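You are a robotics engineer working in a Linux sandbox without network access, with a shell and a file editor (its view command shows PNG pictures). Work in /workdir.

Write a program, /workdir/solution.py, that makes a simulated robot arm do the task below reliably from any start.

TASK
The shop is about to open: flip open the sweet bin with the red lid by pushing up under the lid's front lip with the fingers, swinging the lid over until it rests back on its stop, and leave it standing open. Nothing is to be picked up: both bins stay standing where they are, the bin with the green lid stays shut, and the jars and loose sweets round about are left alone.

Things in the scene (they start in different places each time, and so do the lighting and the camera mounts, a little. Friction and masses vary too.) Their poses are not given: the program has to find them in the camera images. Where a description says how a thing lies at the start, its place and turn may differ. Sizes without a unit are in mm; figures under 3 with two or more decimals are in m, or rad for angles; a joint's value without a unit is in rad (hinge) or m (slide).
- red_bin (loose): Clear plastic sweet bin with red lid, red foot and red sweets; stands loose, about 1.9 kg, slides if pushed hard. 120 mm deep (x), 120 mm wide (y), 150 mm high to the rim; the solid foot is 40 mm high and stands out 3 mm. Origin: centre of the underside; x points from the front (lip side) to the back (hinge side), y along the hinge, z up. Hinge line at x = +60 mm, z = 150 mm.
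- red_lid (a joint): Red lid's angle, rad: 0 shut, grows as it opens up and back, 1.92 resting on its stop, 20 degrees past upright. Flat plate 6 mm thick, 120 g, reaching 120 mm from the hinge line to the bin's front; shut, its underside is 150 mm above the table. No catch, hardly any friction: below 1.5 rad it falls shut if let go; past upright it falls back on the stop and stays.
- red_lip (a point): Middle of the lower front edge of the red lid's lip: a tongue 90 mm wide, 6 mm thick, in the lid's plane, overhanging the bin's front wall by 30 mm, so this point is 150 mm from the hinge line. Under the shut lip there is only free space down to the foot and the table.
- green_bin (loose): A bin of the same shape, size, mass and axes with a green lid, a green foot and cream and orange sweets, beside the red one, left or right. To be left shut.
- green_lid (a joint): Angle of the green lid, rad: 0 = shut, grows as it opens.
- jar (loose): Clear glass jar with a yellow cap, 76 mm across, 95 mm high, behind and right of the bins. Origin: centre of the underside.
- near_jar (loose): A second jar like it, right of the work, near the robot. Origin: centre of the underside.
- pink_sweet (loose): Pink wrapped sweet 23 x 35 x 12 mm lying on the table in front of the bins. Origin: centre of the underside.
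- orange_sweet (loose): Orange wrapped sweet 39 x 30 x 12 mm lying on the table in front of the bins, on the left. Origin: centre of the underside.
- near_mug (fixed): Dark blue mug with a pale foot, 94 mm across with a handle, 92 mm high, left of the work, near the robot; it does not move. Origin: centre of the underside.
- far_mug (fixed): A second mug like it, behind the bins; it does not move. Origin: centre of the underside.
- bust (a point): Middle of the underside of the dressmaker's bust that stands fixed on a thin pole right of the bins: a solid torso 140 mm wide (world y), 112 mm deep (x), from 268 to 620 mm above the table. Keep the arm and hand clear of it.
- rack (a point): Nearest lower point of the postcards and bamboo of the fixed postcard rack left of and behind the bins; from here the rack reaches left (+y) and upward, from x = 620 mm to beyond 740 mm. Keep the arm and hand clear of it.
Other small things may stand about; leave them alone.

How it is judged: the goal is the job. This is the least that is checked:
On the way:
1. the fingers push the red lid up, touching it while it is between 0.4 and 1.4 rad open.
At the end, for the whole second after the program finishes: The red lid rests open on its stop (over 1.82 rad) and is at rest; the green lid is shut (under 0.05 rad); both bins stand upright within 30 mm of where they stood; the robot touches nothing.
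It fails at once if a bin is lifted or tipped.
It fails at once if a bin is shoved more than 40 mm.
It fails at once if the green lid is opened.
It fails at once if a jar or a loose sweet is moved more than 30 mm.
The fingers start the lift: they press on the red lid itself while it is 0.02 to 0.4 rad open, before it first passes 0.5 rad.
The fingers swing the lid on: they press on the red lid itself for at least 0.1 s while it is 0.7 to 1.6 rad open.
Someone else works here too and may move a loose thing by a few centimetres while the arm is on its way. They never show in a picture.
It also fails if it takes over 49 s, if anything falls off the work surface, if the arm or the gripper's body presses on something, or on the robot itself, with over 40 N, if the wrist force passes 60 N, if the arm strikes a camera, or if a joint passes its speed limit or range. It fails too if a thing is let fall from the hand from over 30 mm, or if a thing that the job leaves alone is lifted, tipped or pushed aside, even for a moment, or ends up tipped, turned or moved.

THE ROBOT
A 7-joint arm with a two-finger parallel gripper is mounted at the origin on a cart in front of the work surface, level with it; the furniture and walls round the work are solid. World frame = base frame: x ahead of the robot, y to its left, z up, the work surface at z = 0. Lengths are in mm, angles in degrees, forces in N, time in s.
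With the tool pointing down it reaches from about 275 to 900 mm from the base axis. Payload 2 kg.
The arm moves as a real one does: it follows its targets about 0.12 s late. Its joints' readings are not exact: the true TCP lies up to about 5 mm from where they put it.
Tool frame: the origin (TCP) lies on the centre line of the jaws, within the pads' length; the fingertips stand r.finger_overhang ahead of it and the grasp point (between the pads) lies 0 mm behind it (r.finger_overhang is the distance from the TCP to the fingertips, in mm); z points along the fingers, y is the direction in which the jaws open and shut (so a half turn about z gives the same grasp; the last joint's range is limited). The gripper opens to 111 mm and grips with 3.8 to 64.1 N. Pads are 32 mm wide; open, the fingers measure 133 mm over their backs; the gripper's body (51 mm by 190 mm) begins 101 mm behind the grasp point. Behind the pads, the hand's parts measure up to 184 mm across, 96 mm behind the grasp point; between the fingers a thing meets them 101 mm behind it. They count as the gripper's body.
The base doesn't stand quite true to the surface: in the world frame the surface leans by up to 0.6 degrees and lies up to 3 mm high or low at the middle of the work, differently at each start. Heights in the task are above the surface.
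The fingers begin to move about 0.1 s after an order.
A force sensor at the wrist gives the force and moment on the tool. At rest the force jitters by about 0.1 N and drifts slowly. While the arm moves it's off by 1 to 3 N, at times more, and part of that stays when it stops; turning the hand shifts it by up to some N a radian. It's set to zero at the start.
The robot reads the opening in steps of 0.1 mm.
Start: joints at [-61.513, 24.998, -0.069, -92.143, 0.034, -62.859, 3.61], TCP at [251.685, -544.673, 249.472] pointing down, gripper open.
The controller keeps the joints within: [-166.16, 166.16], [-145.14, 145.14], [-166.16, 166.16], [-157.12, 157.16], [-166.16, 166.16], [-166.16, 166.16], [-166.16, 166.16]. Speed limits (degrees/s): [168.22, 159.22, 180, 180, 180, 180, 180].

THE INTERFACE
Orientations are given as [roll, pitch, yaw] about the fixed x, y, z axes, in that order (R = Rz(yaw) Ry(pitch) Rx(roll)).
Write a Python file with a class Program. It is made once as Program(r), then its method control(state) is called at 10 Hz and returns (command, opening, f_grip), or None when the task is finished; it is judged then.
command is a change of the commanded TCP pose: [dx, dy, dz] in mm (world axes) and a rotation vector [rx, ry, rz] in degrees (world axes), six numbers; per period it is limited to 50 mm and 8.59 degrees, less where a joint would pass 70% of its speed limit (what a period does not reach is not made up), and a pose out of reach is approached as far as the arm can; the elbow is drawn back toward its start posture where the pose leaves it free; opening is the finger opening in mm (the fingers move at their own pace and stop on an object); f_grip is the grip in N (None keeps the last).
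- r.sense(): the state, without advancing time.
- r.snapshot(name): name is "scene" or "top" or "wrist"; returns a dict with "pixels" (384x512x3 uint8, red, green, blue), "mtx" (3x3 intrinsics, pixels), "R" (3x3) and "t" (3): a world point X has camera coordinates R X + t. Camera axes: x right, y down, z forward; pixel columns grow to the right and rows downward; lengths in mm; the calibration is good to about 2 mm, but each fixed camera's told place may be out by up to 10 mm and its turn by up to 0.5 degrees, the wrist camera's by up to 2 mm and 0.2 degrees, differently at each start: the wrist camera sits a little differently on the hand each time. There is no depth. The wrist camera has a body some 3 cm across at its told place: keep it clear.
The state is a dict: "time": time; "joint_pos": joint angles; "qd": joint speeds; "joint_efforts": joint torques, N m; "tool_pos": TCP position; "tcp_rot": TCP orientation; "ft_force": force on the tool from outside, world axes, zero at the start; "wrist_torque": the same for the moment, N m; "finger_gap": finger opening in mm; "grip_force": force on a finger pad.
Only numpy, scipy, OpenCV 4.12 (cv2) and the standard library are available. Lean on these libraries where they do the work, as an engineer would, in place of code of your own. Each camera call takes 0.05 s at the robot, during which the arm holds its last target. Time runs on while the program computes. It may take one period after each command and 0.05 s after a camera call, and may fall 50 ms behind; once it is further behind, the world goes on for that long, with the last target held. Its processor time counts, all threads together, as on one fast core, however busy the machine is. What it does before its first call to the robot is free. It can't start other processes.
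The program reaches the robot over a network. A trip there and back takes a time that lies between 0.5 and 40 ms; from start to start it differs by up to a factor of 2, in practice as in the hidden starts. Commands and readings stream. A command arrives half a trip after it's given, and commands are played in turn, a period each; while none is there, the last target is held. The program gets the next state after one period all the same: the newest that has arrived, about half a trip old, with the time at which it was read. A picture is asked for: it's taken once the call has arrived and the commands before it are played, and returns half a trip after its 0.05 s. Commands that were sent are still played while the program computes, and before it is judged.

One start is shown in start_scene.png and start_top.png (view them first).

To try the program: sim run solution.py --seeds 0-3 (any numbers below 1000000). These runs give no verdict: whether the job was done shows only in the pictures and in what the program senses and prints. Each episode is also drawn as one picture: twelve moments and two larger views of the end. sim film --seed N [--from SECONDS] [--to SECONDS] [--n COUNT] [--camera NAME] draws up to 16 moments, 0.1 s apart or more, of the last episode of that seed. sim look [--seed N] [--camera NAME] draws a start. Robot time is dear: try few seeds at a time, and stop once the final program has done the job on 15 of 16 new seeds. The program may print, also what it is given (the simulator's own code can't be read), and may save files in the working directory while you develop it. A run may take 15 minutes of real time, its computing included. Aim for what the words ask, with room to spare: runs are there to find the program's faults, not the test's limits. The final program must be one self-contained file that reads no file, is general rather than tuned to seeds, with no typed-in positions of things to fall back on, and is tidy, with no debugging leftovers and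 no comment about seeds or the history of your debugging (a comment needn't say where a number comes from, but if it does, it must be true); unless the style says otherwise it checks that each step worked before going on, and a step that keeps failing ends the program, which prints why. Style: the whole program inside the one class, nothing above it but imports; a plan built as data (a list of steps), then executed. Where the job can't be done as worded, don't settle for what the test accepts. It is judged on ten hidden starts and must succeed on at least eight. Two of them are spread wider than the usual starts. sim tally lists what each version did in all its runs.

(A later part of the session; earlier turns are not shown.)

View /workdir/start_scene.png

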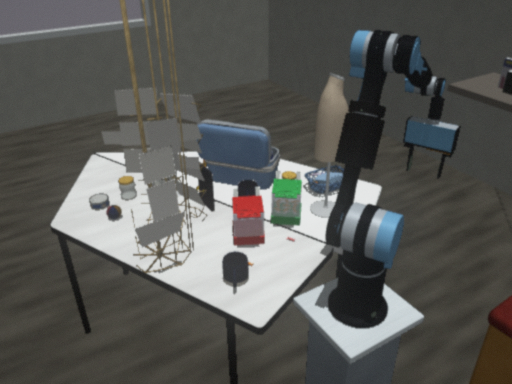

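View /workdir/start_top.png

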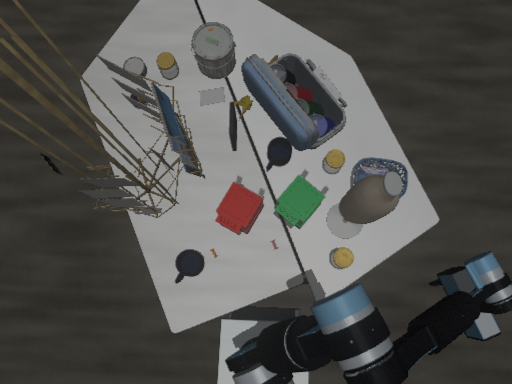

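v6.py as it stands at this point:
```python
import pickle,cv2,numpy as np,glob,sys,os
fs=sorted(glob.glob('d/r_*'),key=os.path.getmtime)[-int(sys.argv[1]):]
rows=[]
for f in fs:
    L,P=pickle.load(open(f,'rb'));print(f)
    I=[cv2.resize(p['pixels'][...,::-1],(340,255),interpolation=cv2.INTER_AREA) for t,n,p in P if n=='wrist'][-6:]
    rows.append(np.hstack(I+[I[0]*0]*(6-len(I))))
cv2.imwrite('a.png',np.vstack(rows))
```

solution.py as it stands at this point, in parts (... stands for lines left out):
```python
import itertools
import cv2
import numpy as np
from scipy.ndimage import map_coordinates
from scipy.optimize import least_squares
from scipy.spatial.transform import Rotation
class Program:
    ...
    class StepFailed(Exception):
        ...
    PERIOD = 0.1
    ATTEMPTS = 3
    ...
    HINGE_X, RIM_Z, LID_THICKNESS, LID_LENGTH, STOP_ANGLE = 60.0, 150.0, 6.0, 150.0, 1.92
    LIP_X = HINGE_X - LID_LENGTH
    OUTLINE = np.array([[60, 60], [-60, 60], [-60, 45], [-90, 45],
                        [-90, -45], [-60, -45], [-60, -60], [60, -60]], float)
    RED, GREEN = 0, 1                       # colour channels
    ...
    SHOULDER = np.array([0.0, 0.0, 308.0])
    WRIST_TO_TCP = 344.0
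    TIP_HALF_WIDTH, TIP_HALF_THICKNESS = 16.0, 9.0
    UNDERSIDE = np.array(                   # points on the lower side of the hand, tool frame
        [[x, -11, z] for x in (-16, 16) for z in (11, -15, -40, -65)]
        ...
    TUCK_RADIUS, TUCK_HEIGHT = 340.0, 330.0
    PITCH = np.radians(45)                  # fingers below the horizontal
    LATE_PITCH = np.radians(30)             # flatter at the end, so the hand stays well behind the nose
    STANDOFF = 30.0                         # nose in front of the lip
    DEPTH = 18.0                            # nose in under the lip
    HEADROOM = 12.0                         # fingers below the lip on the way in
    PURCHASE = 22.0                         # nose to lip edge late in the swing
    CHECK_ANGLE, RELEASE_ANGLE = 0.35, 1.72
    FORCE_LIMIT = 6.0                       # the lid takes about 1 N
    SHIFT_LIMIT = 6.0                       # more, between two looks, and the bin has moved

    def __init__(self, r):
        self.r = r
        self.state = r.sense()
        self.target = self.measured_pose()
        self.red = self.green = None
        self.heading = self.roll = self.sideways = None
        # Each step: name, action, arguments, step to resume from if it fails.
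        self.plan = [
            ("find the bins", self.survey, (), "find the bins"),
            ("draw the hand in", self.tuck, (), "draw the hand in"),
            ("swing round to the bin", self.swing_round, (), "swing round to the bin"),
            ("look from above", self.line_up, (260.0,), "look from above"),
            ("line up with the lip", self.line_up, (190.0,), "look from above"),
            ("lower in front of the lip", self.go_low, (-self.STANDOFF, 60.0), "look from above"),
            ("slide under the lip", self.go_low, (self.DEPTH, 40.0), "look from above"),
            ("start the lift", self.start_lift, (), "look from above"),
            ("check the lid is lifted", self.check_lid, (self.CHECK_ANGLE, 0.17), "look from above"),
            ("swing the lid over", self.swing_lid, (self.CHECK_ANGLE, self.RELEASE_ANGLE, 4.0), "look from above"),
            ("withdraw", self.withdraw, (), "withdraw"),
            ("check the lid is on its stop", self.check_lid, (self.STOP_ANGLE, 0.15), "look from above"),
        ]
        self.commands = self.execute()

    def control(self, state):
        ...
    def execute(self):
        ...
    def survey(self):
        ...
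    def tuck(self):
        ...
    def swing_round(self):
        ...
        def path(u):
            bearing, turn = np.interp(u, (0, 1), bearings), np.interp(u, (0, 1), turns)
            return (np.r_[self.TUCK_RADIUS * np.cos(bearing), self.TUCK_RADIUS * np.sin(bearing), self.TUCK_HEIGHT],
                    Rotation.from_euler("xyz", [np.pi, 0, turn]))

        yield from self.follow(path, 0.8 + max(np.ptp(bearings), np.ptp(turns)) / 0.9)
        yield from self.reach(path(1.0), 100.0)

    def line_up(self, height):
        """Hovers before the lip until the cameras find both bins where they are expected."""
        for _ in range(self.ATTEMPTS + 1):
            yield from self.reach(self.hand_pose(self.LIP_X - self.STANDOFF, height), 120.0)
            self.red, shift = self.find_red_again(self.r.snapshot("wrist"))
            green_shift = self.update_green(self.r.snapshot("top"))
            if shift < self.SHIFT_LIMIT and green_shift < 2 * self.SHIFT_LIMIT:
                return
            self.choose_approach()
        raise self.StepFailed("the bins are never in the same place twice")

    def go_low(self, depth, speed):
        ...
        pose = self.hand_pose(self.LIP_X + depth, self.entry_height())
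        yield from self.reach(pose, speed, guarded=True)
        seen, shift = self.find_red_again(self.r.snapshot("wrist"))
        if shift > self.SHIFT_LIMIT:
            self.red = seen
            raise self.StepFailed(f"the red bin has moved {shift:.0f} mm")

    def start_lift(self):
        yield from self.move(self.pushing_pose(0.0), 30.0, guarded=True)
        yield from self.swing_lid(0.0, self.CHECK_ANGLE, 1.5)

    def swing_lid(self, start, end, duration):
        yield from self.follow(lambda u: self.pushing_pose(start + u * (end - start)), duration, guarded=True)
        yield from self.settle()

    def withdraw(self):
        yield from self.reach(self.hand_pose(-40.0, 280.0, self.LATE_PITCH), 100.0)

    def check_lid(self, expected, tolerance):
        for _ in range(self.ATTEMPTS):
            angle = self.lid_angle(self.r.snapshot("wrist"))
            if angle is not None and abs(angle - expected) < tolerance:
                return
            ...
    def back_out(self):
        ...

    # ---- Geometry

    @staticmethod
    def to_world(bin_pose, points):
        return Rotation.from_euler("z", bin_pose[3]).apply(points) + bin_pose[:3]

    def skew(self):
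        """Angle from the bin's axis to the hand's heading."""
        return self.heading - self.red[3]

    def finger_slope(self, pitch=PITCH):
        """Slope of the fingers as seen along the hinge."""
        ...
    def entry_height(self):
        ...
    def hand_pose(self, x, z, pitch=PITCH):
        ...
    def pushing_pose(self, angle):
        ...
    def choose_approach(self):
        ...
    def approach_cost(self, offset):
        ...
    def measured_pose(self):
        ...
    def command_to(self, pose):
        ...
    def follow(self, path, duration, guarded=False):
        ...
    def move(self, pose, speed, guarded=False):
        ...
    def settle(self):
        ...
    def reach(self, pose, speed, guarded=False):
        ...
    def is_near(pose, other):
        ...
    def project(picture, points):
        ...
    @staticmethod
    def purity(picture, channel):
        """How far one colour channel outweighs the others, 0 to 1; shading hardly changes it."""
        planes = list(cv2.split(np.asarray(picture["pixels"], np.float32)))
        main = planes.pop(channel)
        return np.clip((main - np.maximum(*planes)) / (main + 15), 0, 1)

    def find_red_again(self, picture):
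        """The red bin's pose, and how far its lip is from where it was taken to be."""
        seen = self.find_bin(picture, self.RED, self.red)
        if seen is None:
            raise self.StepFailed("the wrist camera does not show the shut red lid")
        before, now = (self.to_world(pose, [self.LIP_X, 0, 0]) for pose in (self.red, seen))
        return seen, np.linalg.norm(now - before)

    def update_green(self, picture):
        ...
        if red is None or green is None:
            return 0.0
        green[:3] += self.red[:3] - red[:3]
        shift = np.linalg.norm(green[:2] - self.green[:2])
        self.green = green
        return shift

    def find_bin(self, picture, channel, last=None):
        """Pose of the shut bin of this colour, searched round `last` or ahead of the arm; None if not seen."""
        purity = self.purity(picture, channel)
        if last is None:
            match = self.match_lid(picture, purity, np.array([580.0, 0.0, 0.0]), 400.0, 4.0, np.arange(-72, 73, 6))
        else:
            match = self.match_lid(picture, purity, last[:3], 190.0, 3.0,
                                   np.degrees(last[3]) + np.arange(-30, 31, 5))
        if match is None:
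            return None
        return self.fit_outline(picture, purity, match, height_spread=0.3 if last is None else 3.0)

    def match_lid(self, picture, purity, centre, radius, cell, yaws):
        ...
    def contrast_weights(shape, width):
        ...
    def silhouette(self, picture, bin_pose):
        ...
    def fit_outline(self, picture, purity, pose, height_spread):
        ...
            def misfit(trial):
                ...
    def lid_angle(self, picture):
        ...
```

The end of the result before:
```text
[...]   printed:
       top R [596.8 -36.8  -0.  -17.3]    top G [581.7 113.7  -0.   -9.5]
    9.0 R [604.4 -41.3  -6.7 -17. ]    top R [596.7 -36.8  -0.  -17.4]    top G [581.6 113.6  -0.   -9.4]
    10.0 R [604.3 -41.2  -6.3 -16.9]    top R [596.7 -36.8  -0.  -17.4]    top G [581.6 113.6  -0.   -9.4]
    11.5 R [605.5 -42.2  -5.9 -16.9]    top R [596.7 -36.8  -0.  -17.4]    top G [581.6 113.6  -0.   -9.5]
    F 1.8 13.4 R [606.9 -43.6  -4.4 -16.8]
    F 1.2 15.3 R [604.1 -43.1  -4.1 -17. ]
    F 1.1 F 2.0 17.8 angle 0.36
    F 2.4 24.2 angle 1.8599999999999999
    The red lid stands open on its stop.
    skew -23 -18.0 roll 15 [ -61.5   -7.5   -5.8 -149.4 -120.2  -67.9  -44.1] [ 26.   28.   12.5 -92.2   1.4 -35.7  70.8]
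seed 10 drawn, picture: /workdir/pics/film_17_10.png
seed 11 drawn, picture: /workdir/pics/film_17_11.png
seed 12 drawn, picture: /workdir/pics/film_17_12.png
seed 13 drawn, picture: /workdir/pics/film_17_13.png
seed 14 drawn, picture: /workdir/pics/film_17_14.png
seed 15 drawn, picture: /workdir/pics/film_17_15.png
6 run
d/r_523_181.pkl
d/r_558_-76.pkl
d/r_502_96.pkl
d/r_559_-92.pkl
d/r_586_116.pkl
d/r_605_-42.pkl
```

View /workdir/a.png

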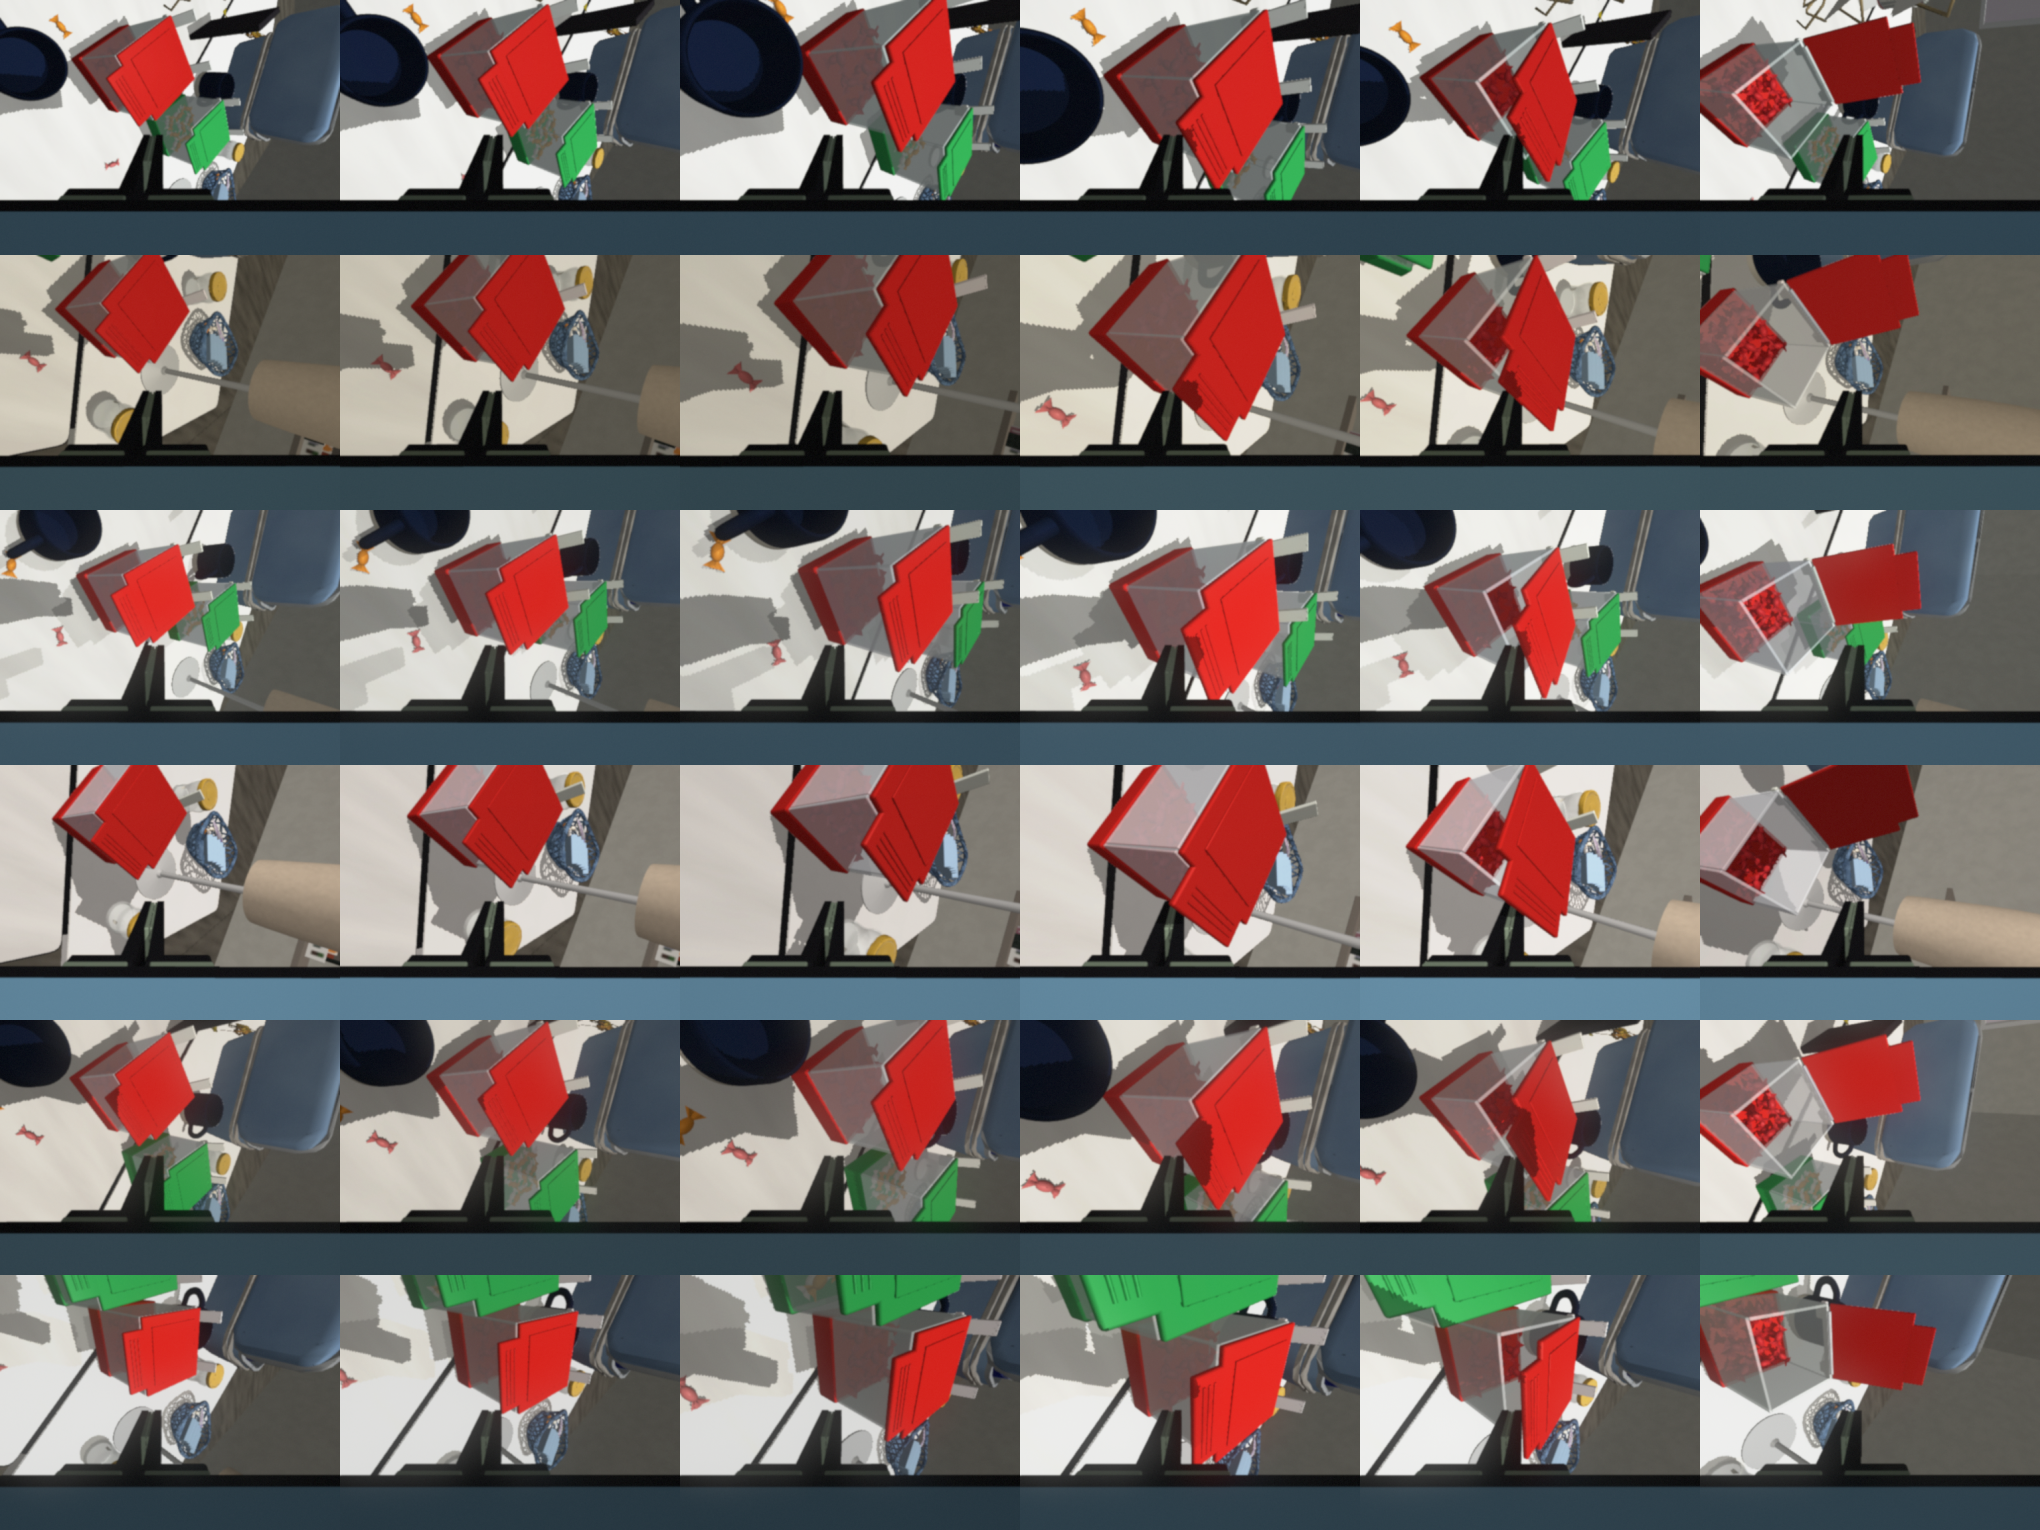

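```bash
cd /workdir; python3 - <<'E'
s=open('solution.py').read()
def rp(a,b):
    global s
    assert s.count(a)==1,a
    s=s.replace(a,b)
def between(a,b,new):
    global s
    i=s.index(a);j=s.index(b,i);s=s[:i]+new+s[j:]
rp("SHIFT_LIMIT = 6.0","SHIFT_LIMIT = 8.0")
rp("(260.0,)","(260.0, 50.0)");rp("(190.0,)","(190.0, 0.0)")
rp("(-self.STANDOFF, 60.0)","(-self.STANDOFF,)");rp("(self.DEPTH, 40.0)","(self.DEPTH,)")
between("    def line_up","    def start_lift",'''    def line_up(self, height, side_step):
        """Hovers before the lip until the cameras find both bins where they are expected.

        `side_step` moves a skewed hand to the side on which the lid lies, to keep it in view.
        """
        for _ in range(self.ATTEMPTS + 1):
            position, rotation = self.hand_pose(self.LIP_X - self.STANDOFF, height)
            left = np.array([-np.sin(self.heading), np.cos(self.heading), 0.0])
            yield from self.reach((position - side_step * np.sin(self.skew()) * left, rotation), 120.0)
            wrist, top = self.r.snapshot("wrist"), self.r.snapshot("top")
            red = self.find_bin(wrist, self.RED, self.red)
            top_red, top_green = self.find_bin(top, self.RED), self.find_bin(top, self.GREEN)
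            if red is None and top_red is None:
                raise self.StepFailed("no camera shows the shut red lid")
            steady = red is not None and self.shift(red, self.red) < self.SHIFT_LIMIT
            self.red = top_red if red is None else red
            if top_red is not None and top_green is not None:
                # The top camera's mounting error cancels between the two bins.
                green = top_green + np.r_[self.red[:3] - top_red[:3], 0.0]
                steady = steady and self.shift(green, self.green) < self.SHIFT_LIMIT
                self.green = green
            if steady:
                return
            self.choose_approach()
        raise self.StepFailed("the bins are never seen in the same place twice")

    def go_low(self, depth):
        """Moves the nose below the lip's level, `depth` past its edge, and checks the bin is still there."""
        yield from self.reach(self.hand_pose(self.LIP_X + depth, self.entry_height()), 40.0, guarded=True)
        red = self.find_bin(self.r.snapshot("wrist"), self.RED, self.red)
        if red is None:
            raise self.StepFailed("the wrist camera has lost the red lid")
        shift = self.shift(red, self.red)
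        if shift > self.SHIFT_LIMIT:
            self.red = red
            raise self.StepFailed(f"the red bin has moved {shift:.0f} mm")

''')
between("    def find_red_again","    def find_bin","")
rp('''    def skew(self):''','''    def shift(self, bin_pose, other):
        """Distance between the lips of two bin poses."""
        lip = [self.LIP_X, 0, 0]
        return np.linalg.norm(self.to_world(bin_pose, lip) - self.to_world(other, lip))

    def skew(self):''')
open('solution.py','w').write(s)
E
python3 mkdbg.py
cat dbg.py - > injA.py <<'E'
_P=Program
class Program(_P):
    # bin appears to move by 35 mm during the descent; roll forced to 30 deg
    fake=True
    def approach_cost(s,o): return super().approach_cost(o)+(0 if s.roll>.5 else 100)
    def find_bin(s,p,c,last=None):
        x=super().find_bin(p,c,last)
        if s.target[0][2]<170: s.fake=False
        return x+[-22,-27,0,.1] if x is not None and c==0 and s.fake else x
E
cat dbg.py - > injB.py <<'E'
_P=Program
class Program(_P):
    # first attempt misses the lip by falling 28 mm short
    fake=True
    def back_out(s):
        s.fake=False
        yield from super().back_out()
    def find_bin(s,p,c,last=None):
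        x=super().find_bin(p,c,last)
        return x+[-28,0,0,0] if x is not None and c==0 and s.fake else x
E
sim run injA.py --seeds 15-15; python3 v6.py 1; cp a.png b.png; sim run injB.py --seeds 16-16; OMP_NUM_THREADS=1 python3 mc.py | head -11
```

View /workdir/b.png

```text
seed 15: ran (33.94 s)
  peaks (forces smoothed over 0.04 s; joint_speed as a share of its limit): {'wrist_N': 1.09, 'joint_speed': 0.21}
  printed:
       top R [596.8 -36.8  -0.  -17.3]    top G [581.7 113.7  -0.   -9.5]
    9.2 R [604.5 -42.3  -7.4 -16.9]    top R [596.8 -36.9  -0.  -17.3]    top G [581.3 113.8  -0.   -9.9]
    10.3 R [604.4 -42.1  -6.9 -16.9]    top R [596.8 -36.9  -0.  -17.2]    top G [581.3 113.8  -0.   -9.9]
    11.8 R [605.7 -41.3  -5.  -16.8]    top R [596.7 -36.8  -0.  -17.3]    top G [581.7 113.6  -0.   -9.5]
    F 1.7 14.3 R [608.1 -43.2  -4.1 -16.9]
    14.3 s: 'lower in front of the lip' failed: the red bin has moved 43 mm
    17.6 R [604.  -44.4  -8.  -17. ]    top R [596.9 -36.9  -0.  -17.4]    top G None
    19.1 R [605.9 -44.6  -6.6 -16.9]    top R [596.7 -36.8  -0.  -17.4]    top G [581.5 113.7  -0.   -9.8]
    F 1.5 21.7 R [608.4 -47.6  -5.  -16.9]
    F 1.4 23.7 R [604.4 -46.2  -4.2 -16.7]
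    F 1.0 F 1.5 26.2 angle 0.36
    F 2.6 32.6 angle 1.8599999999999999
    The red lid stands open on its stop.
    skew -30 0.0 roll 30 [ -61.5   -7.3  -10.3 -148.8 -111.8  -67.9  -40.9] [ 36.6  30.5  11.1 -92.2   1.3 -38.7  56.8]
seed 15 drawn, picture: /workdir/pics/film_18_15.png
1 run
d/r_605_-44.pkl
seed 16: ran (40.17 s)
  peaks (forces smoothed over 0.04 s; joint_speed as a share of its limit): {'wrist_N': 1.01, 'joint_speed': 0.3}
  printed:
       top R [511.3 138.3   0.   -0. ]    top G [560.8 -43.3  -0.    0.8]
    8.9 R [519.9 151.5  -0.5   0.8]    top R [511.3 138.3   0.   -0. ]    top G [560.8 -43.3  -0.    0.7]
    9.8 R [520.2 151.   -0.5   0.7]    top R [511.3 138.3   0.   -0. ]    top G [560.8 -43.3  -0.    0.7]
    11.4 R [520.7 151.5   0.3   0.5]    top R [511.3 138.3   0.   -0. ]    top G [560.8 -43.3  -0.    0.7]
    F 2.0 13.9 R [522.  150.8   1.    0.5]
    F 1.3 16.0 R [520.6 150.6   1.4   0.6]
    F 1.1 F 1.7 18.6 angle 0.03
    18.9 angle 0.06
    19.3 angle 0.06
    19.6 s: 'check the lid is lifted' failed: the lid stands at 0.06 rad; expected 0.35 rad
    22.7 R [520.1 151.1  -0.6   0.8]    top R [511.3 138.3   0.   -0. ]    top G [560.8 -43.3  -0.    0.7]
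    23.8 R [520.  151.1  -0.2   0.7]    top R [511.3 138.3   0.   -0. ]    top G [560.8 -43.3  -0.    0.7]
    25.3 R [520.2 151.6   0.8   0.6]    top R [511.3 138.3   0.   -0. ]    top G [560.8 -43.3  -0.    0.7]
    F 1.7 27.8 R [521.4 150.9   1.4   0.6]
    F 1.6 29.8 R [519.9 150.5   1.7   0.5]
    F 0.7 F 1.6 32.3 angle 0.36
    F 1.9 38.8 angle 1.92
    The red lid stands open on its stop.
    skew -28 0.0 roll 0 [ -61.5   -9.   -17.9 -148.7  -99.9  -67.9  -30.3] [ 75.1  30.3  22.9 -92.2   2.6 -35.6  86. ]
seed 16 drawn, picture: /workdir/pics/film_19_16.png
1 run
k x y yaw skew side | bust rack green low | q4 q5 q6 q7 q3 qd T ok
[[    1.   482.  -122.   -34.   -54. -3018.    46.     7.    18.   110.  -152.  -141.   -45.    54.    16.    32.    22.     1.]
 [   13.   491.   -99.   -32.   -43. -3018.    73.    39.    37.   116.  -151.  -137.   -44.    56.    17.    41.    22.     1.]
 [  120.   565.    -5.   -14.   -18.     0.    83.   103.    82.   121.  -150.  -115.   -37.    83.    24.    65.    23.     1.]
 [  227.   630.   178.     5.    14.     0.    87.   175.   177.   122.  -148.   -90.   -25.    86.    30.    80.    23.     1.]
 [  239.   645.   188.    10.    17.     0.    87.   193.   195.   122.  -143.   -79.   -24.    87.    31.    86.    23.     1.]]
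[[    0.   459.  -140.   -39.   -59. -3018.    39.     0.     2.   111.  -155.  -162.   -45.    54.    14.    29.    22.     1.]
 [   12.   488.  -130.   -35.   -51. -3018.    59.    10.    32.   112.  -151.  -138.   -45.    56.    16.    36.    22.     1.]
 [  119.   581.    -4.   -16.   -15.     0.    83.   108.    90.   121.  -150.  -121.   -36.    83.    22.    68.    23.     1.]
 [  226.   658.   189.    10.    18.     0.    87.   192.   185.   122.  -143.   -85.   -24.    86.    31.    87.    23.     1.]
 [  238.   668.   198.    16.    24.     0.    87.   205.   223.   122.  -137.   -80.   -16.    88.    32.    91.    23.     1.]]
```

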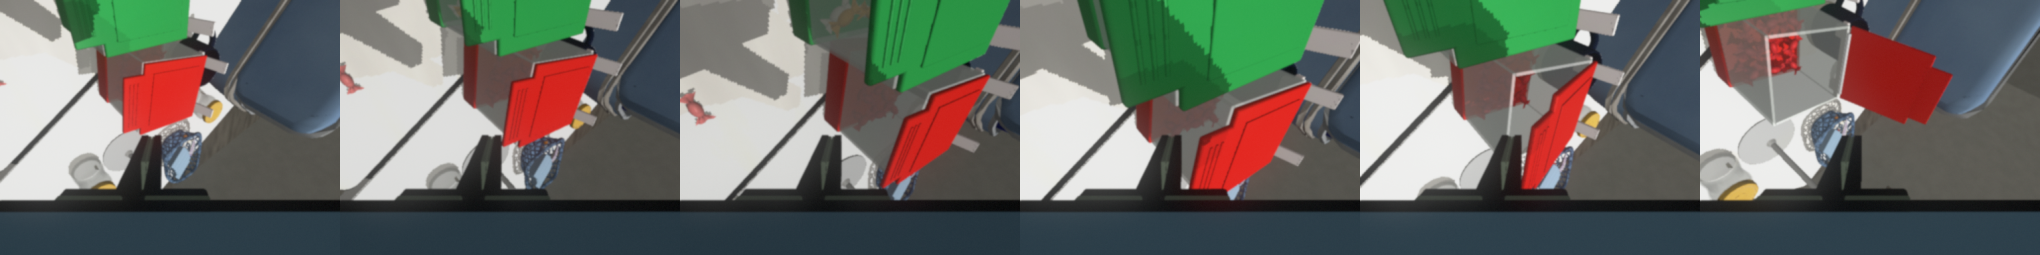

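```bash
cd /workdir; python3 - <<'E'
s=open('solution.py').read()
def rp(a,b):
    global s
    assert s.count(a)==1,a
    s=s.replace(a,b)
rp('''    def withdraw(self):
''','''    def withdraw(self):
        """Draws back to above the bin's front, from where the open lid is in view."""
''')
rp('''searched round `last` or ahead of the arm; None if not seen."""''','''None if it is not seen.

        It is searched for round `last`, or else all over the arm's reach ahead.
        """''')
rp("of this colour, None","of this colour; None")
rp("    CHECK_ANGLE, RELEASE_ANGLE = 0.35, 1.72\n","    CHECK_ANGLE = 0.35                      # the lift is confirmed here\n    RELEASE_ANGLE = 1.72                    # past upright, short of pressing on the stop\n")
open('solution.py','w').write(s)
E
cat solution.py | sed -n 1,175p; sim run solution.py --seeds 100-107
```

```text
import itertools

import cv2
import numpy as np
from scipy.ndimage import map_coordinates
from scipy.optimize import least_squares
from scipy.spatial.transform import Rotation


class Program:
    """Flips the red lid open with the backs of the shut fingers.

    The hand points forward and down with its long side upright and its camera
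    on the left, so it is narrow between the bust and the rack.  It comes in
    from the left of the line base-bin, which keeps the wrist off its
    singularity and the elbow off its limit.

    Units are mm, rad, N and s.  A bin pose is [x, y, z, yaw]; a hand pose is
    (TCP position, Rotation).
    """

    class StepFailed(Exception):
        """A step did not have the effect it should have."""

    PERIOD = 0.1
    ATTEMPTS = 3

    # Bin and lid, in the bin's frame.
    HINGE_X, RIM_Z, LID_THICKNESS, LID_LENGTH, STOP_ANGLE = 60.0, 150.0, 6.0, 150.0, 1.92
    LIP_X = HINGE_X - LID_LENGTH
    OUTLINE = np.array([[60, 60], [-60, 60], [-60, 45], [-90, 45],
                        [-90, -45], [-60, -45], [-60, -60], [60, -60]], float)
    RED, GREEN = 0, 1                       # colour channels

    # Arm and hand.
    SHOULDER = np.array([0.0, 0.0, 308.0])
    WRIST_TO_TCP = 344.0
    TIP_HALF_WIDTH, TIP_HALF_THICKNESS = 16.0, 9.0
    UNDERSIDE = np.array(                   # points on the lower side of the hand, tool frame
        [[x, -11, z] for x in (-16, 16) for z in (11, -15, -40, -65)]
        + [[x, y, -96] for x in (-26, 26) for y in (-20, -35, -50, -65, -80, -95)]
        + [[x, -95, z] for x in (-26, 26) for z in (-115, -135, -155)], float)

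    # The motion.  The "nose" is the foremost upper corner of the fingertips.
    TUCK_RADIUS, TUCK_HEIGHT = 340.0, 330.0
    PITCH = np.radians(45)                  # fingers below the horizontal
    LATE_PITCH = np.radians(30)             # flatter at the end, so the hand stays well behind the nose
    STANDOFF = 30.0                         # nose in front of the lip
    DEPTH = 18.0                            # nose in under the lip
    HEADROOM = 12.0                         # fingers below the lip on the way in
    PURCHASE = 22.0                         # nose to lip edge late in the swing
    CHECK_ANGLE = 0.35                      # the lift is confirmed here
    RELEASE_ANGLE = 1.72                    # past upright, short of pressing on the stop
    FORCE_LIMIT = 6.0                       # the lid takes about 1 N
    SHIFT_LIMIT = 8.0                       # more, between two looks, and the bin has moved

    def __init__(self, r):
        self.r = r
        self.state = r.sense()
        self.target = self.measured_pose()
        self.red = self.green = None
        self.heading = self.roll = self.sideways = None
        # Each step: name, action, arguments, step to resume from if it fails.
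        self.plan = [
            ("find the bins", self.survey, (), "find the bins"),
            ("draw the hand in", self.tuck, (), "draw the hand in"),
            ("swing round to the bin", self.swing_round, (), "swing round to the bin"),
            ("look from above", self.line_up, (260.0, 50.0), "look from above"),
            ("line up with the lip", self.line_up, (190.0, 0.0), "look from above"),
            ("lower in front of the lip", self.go_low, (-self.STANDOFF,), "look from above"),
            ("slide under the lip", self.go_low, (self.DEPTH,), "look from above"),
            ("start the lift", self.start_lift, (), "look from above"),
            ("check the lid is lifted", self.check_lid, (self.CHECK_ANGLE, 0.17), "look from above"),
            ("swing the lid over", self.swing_lid, (self.CHECK_ANGLE, self.RELEASE_ANGLE, 4.0), "look from above"),
            ("withdraw", self.withdraw, (), "withdraw"),
            ("check the lid is on its stop", self.check_lid, (self.STOP_ANGLE, 0.15), "look from above"),
        ]
        self.commands = self.execute()

    def control(self, state):
        self.state = state
        command = next(self.commands, None)
        return None if command is None else (command, 0.0, 20.0)

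    def execute(self):
        """Runs the plan, yielding one command a period."""
        names = [step[0] for step in self.plan]
        failures = dict.fromkeys(names, 0)
        index = 0
        while index < len(self.plan):
            name, action, arguments, resume = self.plan[index]
            try:
                yield from action(*arguments)
                index += 1
            except self.StepFailed as reason:
                failures[name] += 1
                print(f"{self.state['time']:.1f} s: '{name}' failed: {reason}")
                if names.index(resume) < index:
                    yield from self.back_out()
                if failures[name] == self.ATTEMPTS:
                    print(f"Giving up: '{name}' failed {self.ATTEMPTS} times.")
                    return
                index = names.index(resume)
        print("The red lid stands open on its stop.")

    # ---- Steps

    def survey(self):
        yield from self.settle()
        picture = self.r.snapshot("top")
        self.red = self.find_bin(picture, self.RED)
        self.green = self.find_bin(picture, self.GREEN)
        if self.red is None or self.green is None:
            raise self.StepFailed("the top camera does not show both lids")
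        self.choose_approach()

    def tuck(self):
        position, rotation = self.target
        inward = position[:2] * self.TUCK_RADIUS / np.hypot(*position[:2])
        yield from self.reach((np.r_[inward, self.TUCK_HEIGHT], rotation), 200.0)
        if self.state["finger_gap"] > 3.0:
            raise self.StepFailed("the fingers did not shut")

    def swing_round(self):
        """Circles the base, close in, turning the hand to its working side."""
        position, rotation = self.target
        lip = self.to_world(self.red, [self.LIP_X, 0, 0])
        bearings = np.arctan2(position[1], position[0]), np.arctan2(lip[1], lip[0])
        turns = rotation.as_euler("xyz")[2], self.heading + np.pi / 2

        def path(u):
            bearing, turn = np.interp(u, (0, 1), bearings), np.interp(u, (0, 1), turns)
            return (np.r_[self.TUCK_RADIUS * np.cos(bearing), self.TUCK_RADIUS * np.sin(bearing), self.TUCK_HEIGHT],
                    Rotation.from_euler("xyz", [np.pi, 0, turn]))

        yield from self.follow(path, 0.8 + max(np.ptp(bearings), np.ptp(turns)) / 0.9)
        yield from self.reach(path(1.0), 100.0)

    def line_up(self, height, side_step):
        """Hovers before the lip until the cameras find both bins where they are expected.

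        `side_step` moves a skewed hand to the side on which the lid lies, to keep it in view.
        """
        for _ in range(self.ATTEMPTS + 1):
            position, rotation = self.hand_pose(self.LIP_X - self.STANDOFF, height)
            left = np.array([-np.sin(self.heading), np.cos(self.heading), 0.0])
            yield from self.reach((position - side_step * np.sin(self.skew()) * left, rotation), 120.0)
            wrist, top = self.r.snapshot("wrist"), self.r.snapshot("top")
            red = self.find_bin(wrist, self.RED, self.red)
            top_red, top_green = self.find_bin(top, self.RED), self.find_bin(top, self.GREEN)
            if red is None and top_red is None:
                raise self.StepFailed("no camera shows the shut red lid")
            steady = red is not None and self.shift(red, self.red) < self.SHIFT_LIMIT
            self.red = top_red if red is None else red
            if top_red is not None and top_green is not None:
                # The top camera's mounting error cancels between the two bins.
                green = top_green + np.r_[self.red[:3] - top_red[:3], 0.0]
                steady = steady and self.shift(green, self.green) < self.SHIFT_LIMIT
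                self.green = green
            if steady:
                return
            self.choose_approach()
        raise self.StepFailed("the bins are never seen in the same place twice")

    def go_low(self, depth):
        """Moves the nose below the lip's level, `depth` past its edge, and checks the bin is still there."""
        yield from self.reach(self.hand_pose(self.LIP_X + depth, self.entry_height()), 40.0, guarded=True)
        red = self.find_bin(self.r.snapshot("wrist"), self.RED, self.red)
        if red is None:
            raise self.StepFailed("the wrist camera has lost the red lid")
        shift = self.shift(red, self.red)
        if shift > self.SHIFT_LIMIT:
            self.red = red
            raise self.StepFailed(f"the red bin has moved {shift:.0f} mm")

seed 100: ran (26.26 s, 0.05 s of it while the program computed)
  peaks (forces smoothed over 0.04 s; joint_speed as a share of its limit): {'wrist_N': 1.37, 'joint_speed': 0.34}
  printed:
    The red lid stands open on its stop.
seed 101: ran (26.35 s)
  peaks (forces smoothed over 0.04 s; joint_speed as a share of its limit): {'wrist_N': 1.05, 'joint_speed': 0.41}
  printed:
    The red lid stands open on its stop.
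seed 102: ran (25.85 s)
  peaks (forces smoothed over 0.04 s; joint_speed as a share of its limit): {'wrist_N': 0.82, 'joint_speed': 0.38}
  printed:
    The red lid stands open on its stop.
seed 103: ran (26.44 s)
  peaks (forces smoothed over 0.04 s; joint_speed as a share of its limit): {'wrist_N': 0.86, 'joint_speed': 0.47}
  printed:
    The red lid stands open on its stop.
seed 104: ran (26.21 s)
  peaks (forces smoothed over 0.04 s; joint_speed as a share of its limit): {'wrist_N': 1.11, 'joint_speed': 0.27}
  printed:
    The red lid stands open on its stop.
seed 105: ran (26.47 s)
  peaks (forces smoothed over 0.04 s; joint_speed as a share of its limit): {'wrist_N': 0.84, 'joint_speed': 0.23}
  printed:
    The red lid stands open on its stop.
seed 106: ran (26.64 s)
  peaks (forces smoothed over 0.04 s; joint_speed as a share of its limit): {'wrist_N': 0.98, 'joint_speed': 0.4}
  printed:
    The red lid stands open on its stop.
seed 107: ran (26.17 s)
  peaks (forces smoothed over 0.04 s; joint_speed as a share of its limit): {'wrist_N': 0.83, 'joint_speed': 0.23}
  printed:
    The red lid stands open on its stop.
seed 100 drawn, picture: /workdir/pics/film_27_100.png
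seed 101 drawn, picture: /workdir/pics/film_27_101.png
seed 102 drawn, picture: /workdir/pics/film_27_102.png
seed 103 drawn, picture: /workdir/pics/film_27_103.png
seed 104 drawn, picture: /workdir/pics/film_27_104.png
seed 105 drawn, picture: /workdir/pics/film_27_105.png
seed 106 drawn, picture: /workdir/pics/film_27_106.png
seed 107 drawn, picture: /workdir/pics/film_27_107.png
8 run
```

```bash
cd /workdir; sim run solution.py --seeds 108-115 | grep -v drawn; cat > v7.py <<'E'
import cv2,glob,numpy as np
T=[];S=[]
for s in range(100,116):
    im=cv2.imread(glob.glob(f'pics/film_*_{s}.png')[0])
    t=cv2.resize(im[795:1035,760:1080],(480,360),interpolation=cv2.INTER_CUBIC);cv2.putText(t,str(s),(5,25),0,.8,(0,255,255),2);T.append(t)
    a=np.hstack([im[95:180,95:215],im[545:630,995:1115]]);S.append(cv2.resize(a,None,fx=2,fy=2,interpolation=cv2.INTER_CUBIC))
g=lambda T:np.vstack([np.hstack(T[i:i+4]) for i in range(0,16,4)])
cv2.imwrite('a.png',g(T));cv2.imwrite('b.png',g(S))
E
python3 v7.py; sim tally
```

View /workdir/a.png

View /workdir/b.png

```text
seed 108: ran (26.41 s, 0.05 s of it while the program computed)
  peaks (forces smoothed over 0.04 s; joint_speed as a share of its limit): {'wrist_N': 1.62, 'joint_speed': 0.21}
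  printed:
    The red lid stands open on its stop.
seed 109: ran (26.67 s)
  peaks (forces smoothed over 0.04 s; joint_speed as a share of its limit): {'wrist_N': 1.03, 'joint_speed': 0.32}
  printed:
    The red lid stands open on its stop.
seed 110: ran (26.62 s, 0.06 s of it while the program computed)
  peaks (forces smoothed over 0.04 s; joint_speed as a share of its limit): {'wrist_N': 1.17, 'joint_speed': 0.35}
  printed:
    The red lid stands open on its stop.
seed 111: ran (26.07 s)
  peaks (forces smoothed over 0.04 s; joint_speed as a share of its limit): {'wrist_N': 0.88, 'joint_speed': 0.2}
  printed:
    The red lid stands open on its stop.
seed 112: ran (26.82 s, 0.06 s of it while the program computed)
  peaks (forces smoothed over 0.04 s; joint_speed as a share of its limit): {'wrist_N': 0.93, 'joint_speed': 0.36}
  printed:
    The red lid stands open on its stop.
seed 113: ran (25.36 s)
  peaks (forces smoothed over 0.04 s; joint_speed as a share of its limit): {'wrist_N': 0.88, 'joint_speed': 0.3}
  printed:
    The red lid stands open on its stop.
seed 114: ran (26.38 s)
  peaks (forces smoothed over 0.04 s; joint_speed as a share of its limit): {'wrist_N': 0.81, 'joint_speed': 0.29}
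  printed:
    The red lid stands open on its stop.
seed 115: ran (26.74 s)
  peaks (forces smoothed over 0.04 s; joint_speed as a share of its limit): {'wrist_N': 0.91, 'joint_speed': 0.4}
  printed:
    The red lid stands open on its stop.
8 run
version 1, probe.py: 8 runs, on seeds 0-7; peak wrist force 0 N, highest fall 0 mm, largest shift of a thing to be left alone 0 mm
version 2, probe2.py: 1 runs, on seeds 0; peak wrist force 1 N, highest fall 0 mm, largest shift of a thing to be left alone 0 mm
version 3, dbg.py: 2 runs, on seeds 3-4; peak wrist force 1 N, highest fall 0 mm, largest shift of a thing to be left alone 0 mm
version 4, dbg.py: 6 runs, on seeds 10-15; peak wrist force 1 N, highest fall 0 mm, largest shift of a thing to be left alone 0 mm
version 5, injA.py: 1 runs, on seeds 15; peak wrist force 1 N, highest fall 0 mm, largest shift of a thing to be left alone 0 mm
version 6, injB.py: 1 runs, on seeds 16; peak wrist force 1 N, highest fall 0 mm, largest shift of a thing to be left alone 0 mm
version 7, solution.py as it stands: 16 runs, on seeds 100-115; peak wrist force 2 N, highest fall 0 mm, largest shift of a thing to be left alone 0 mm
```

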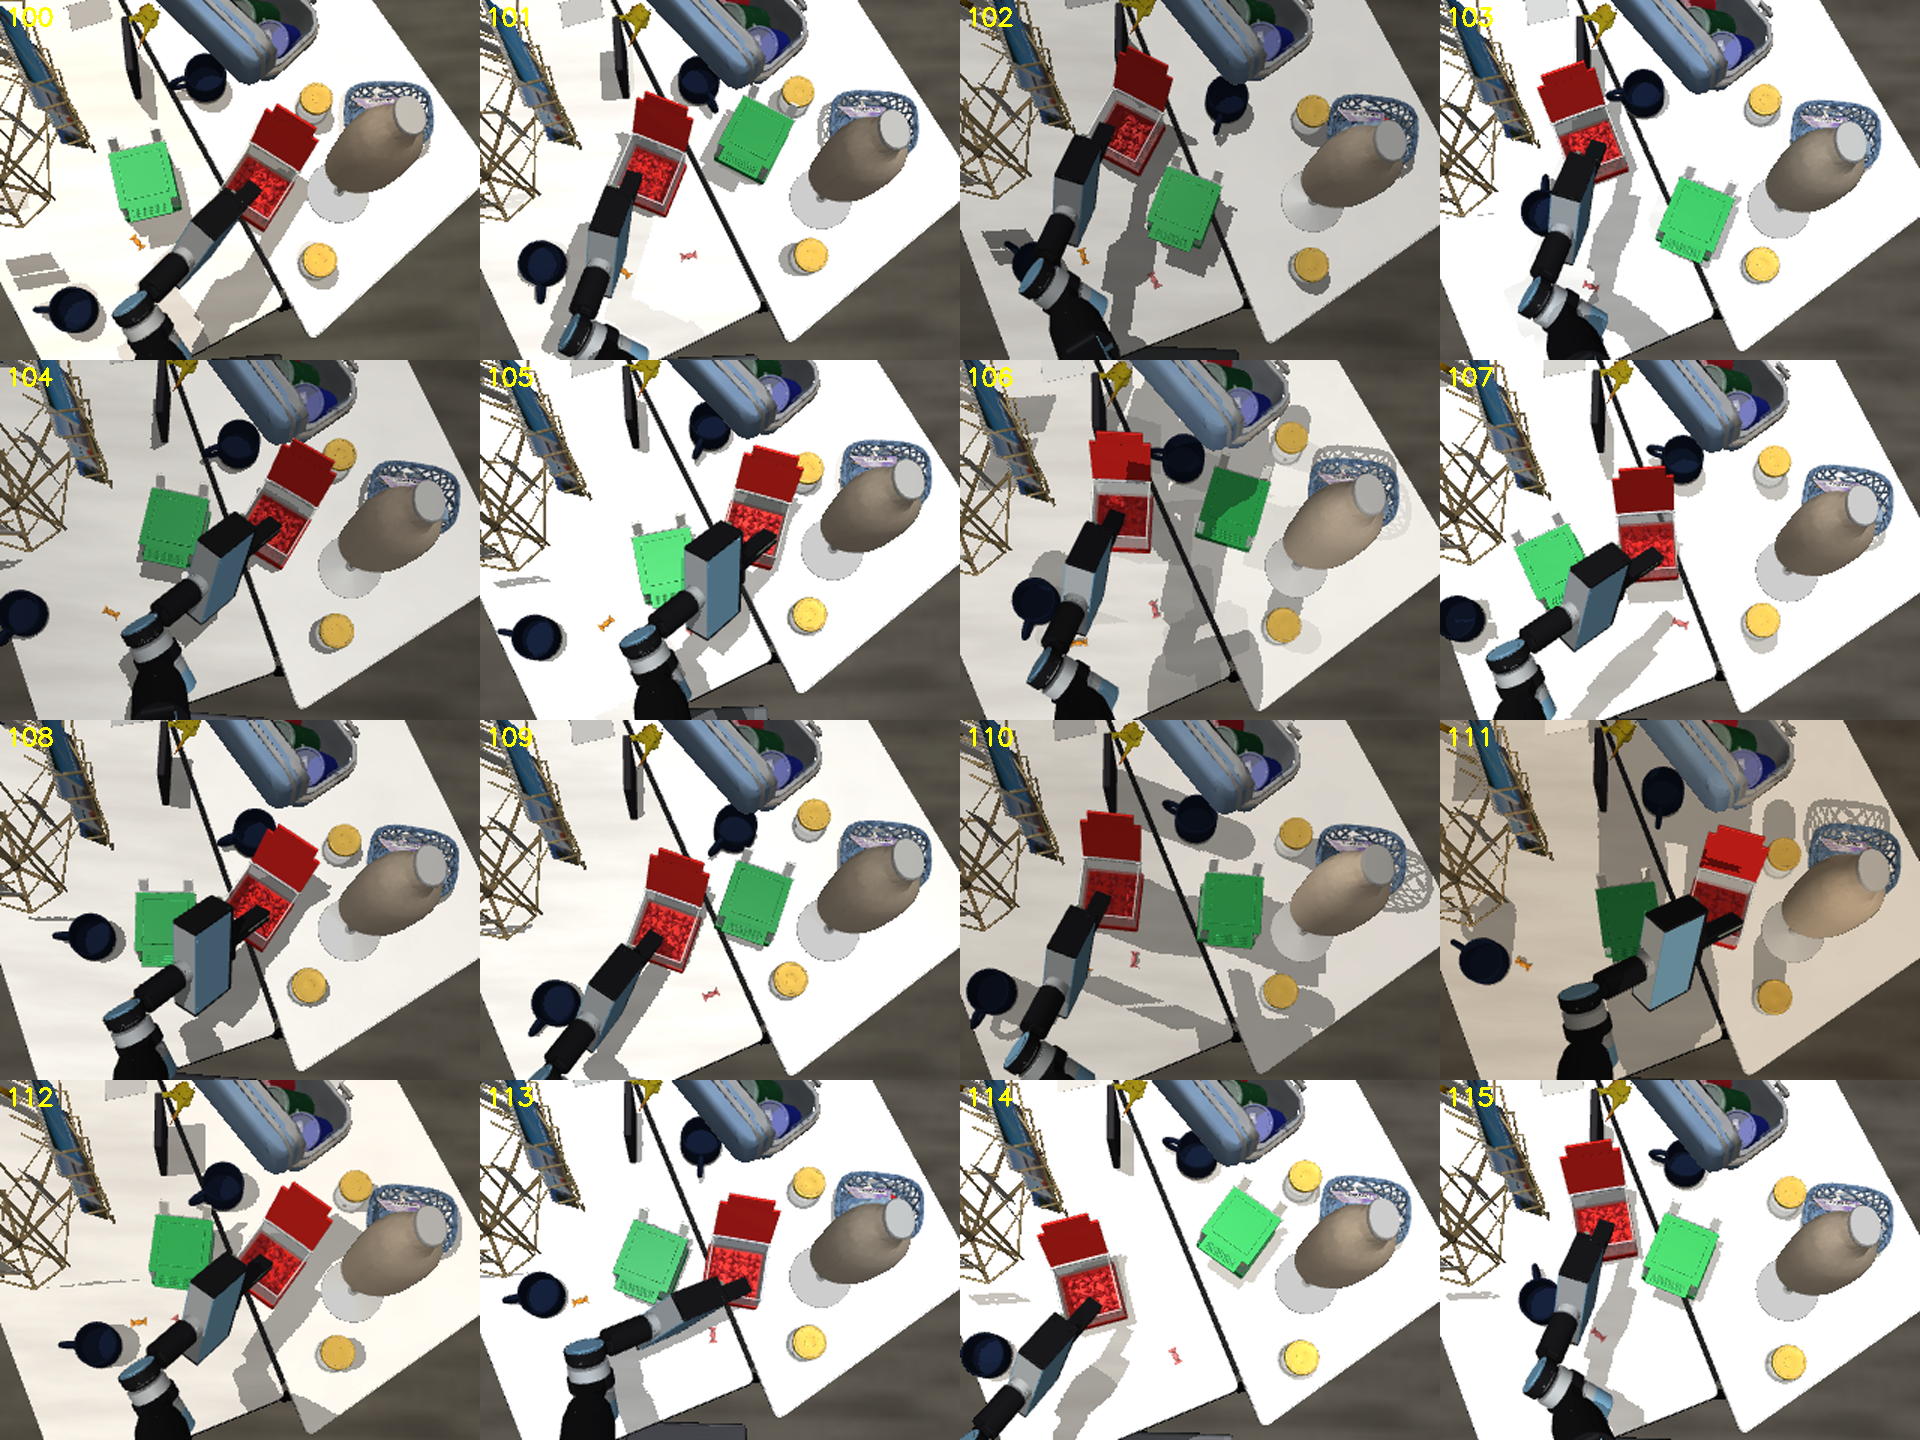

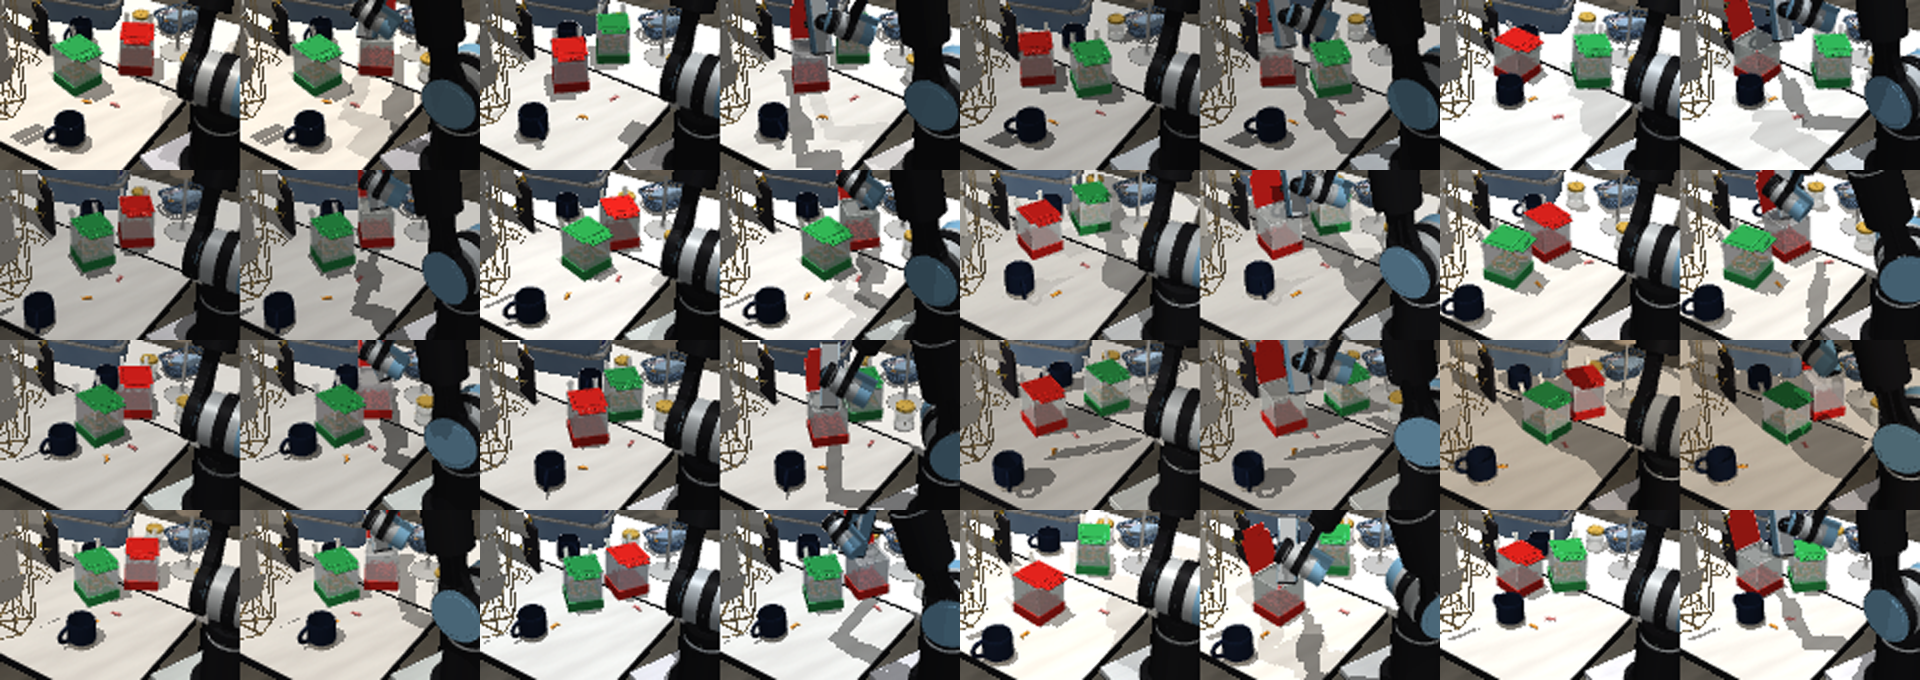

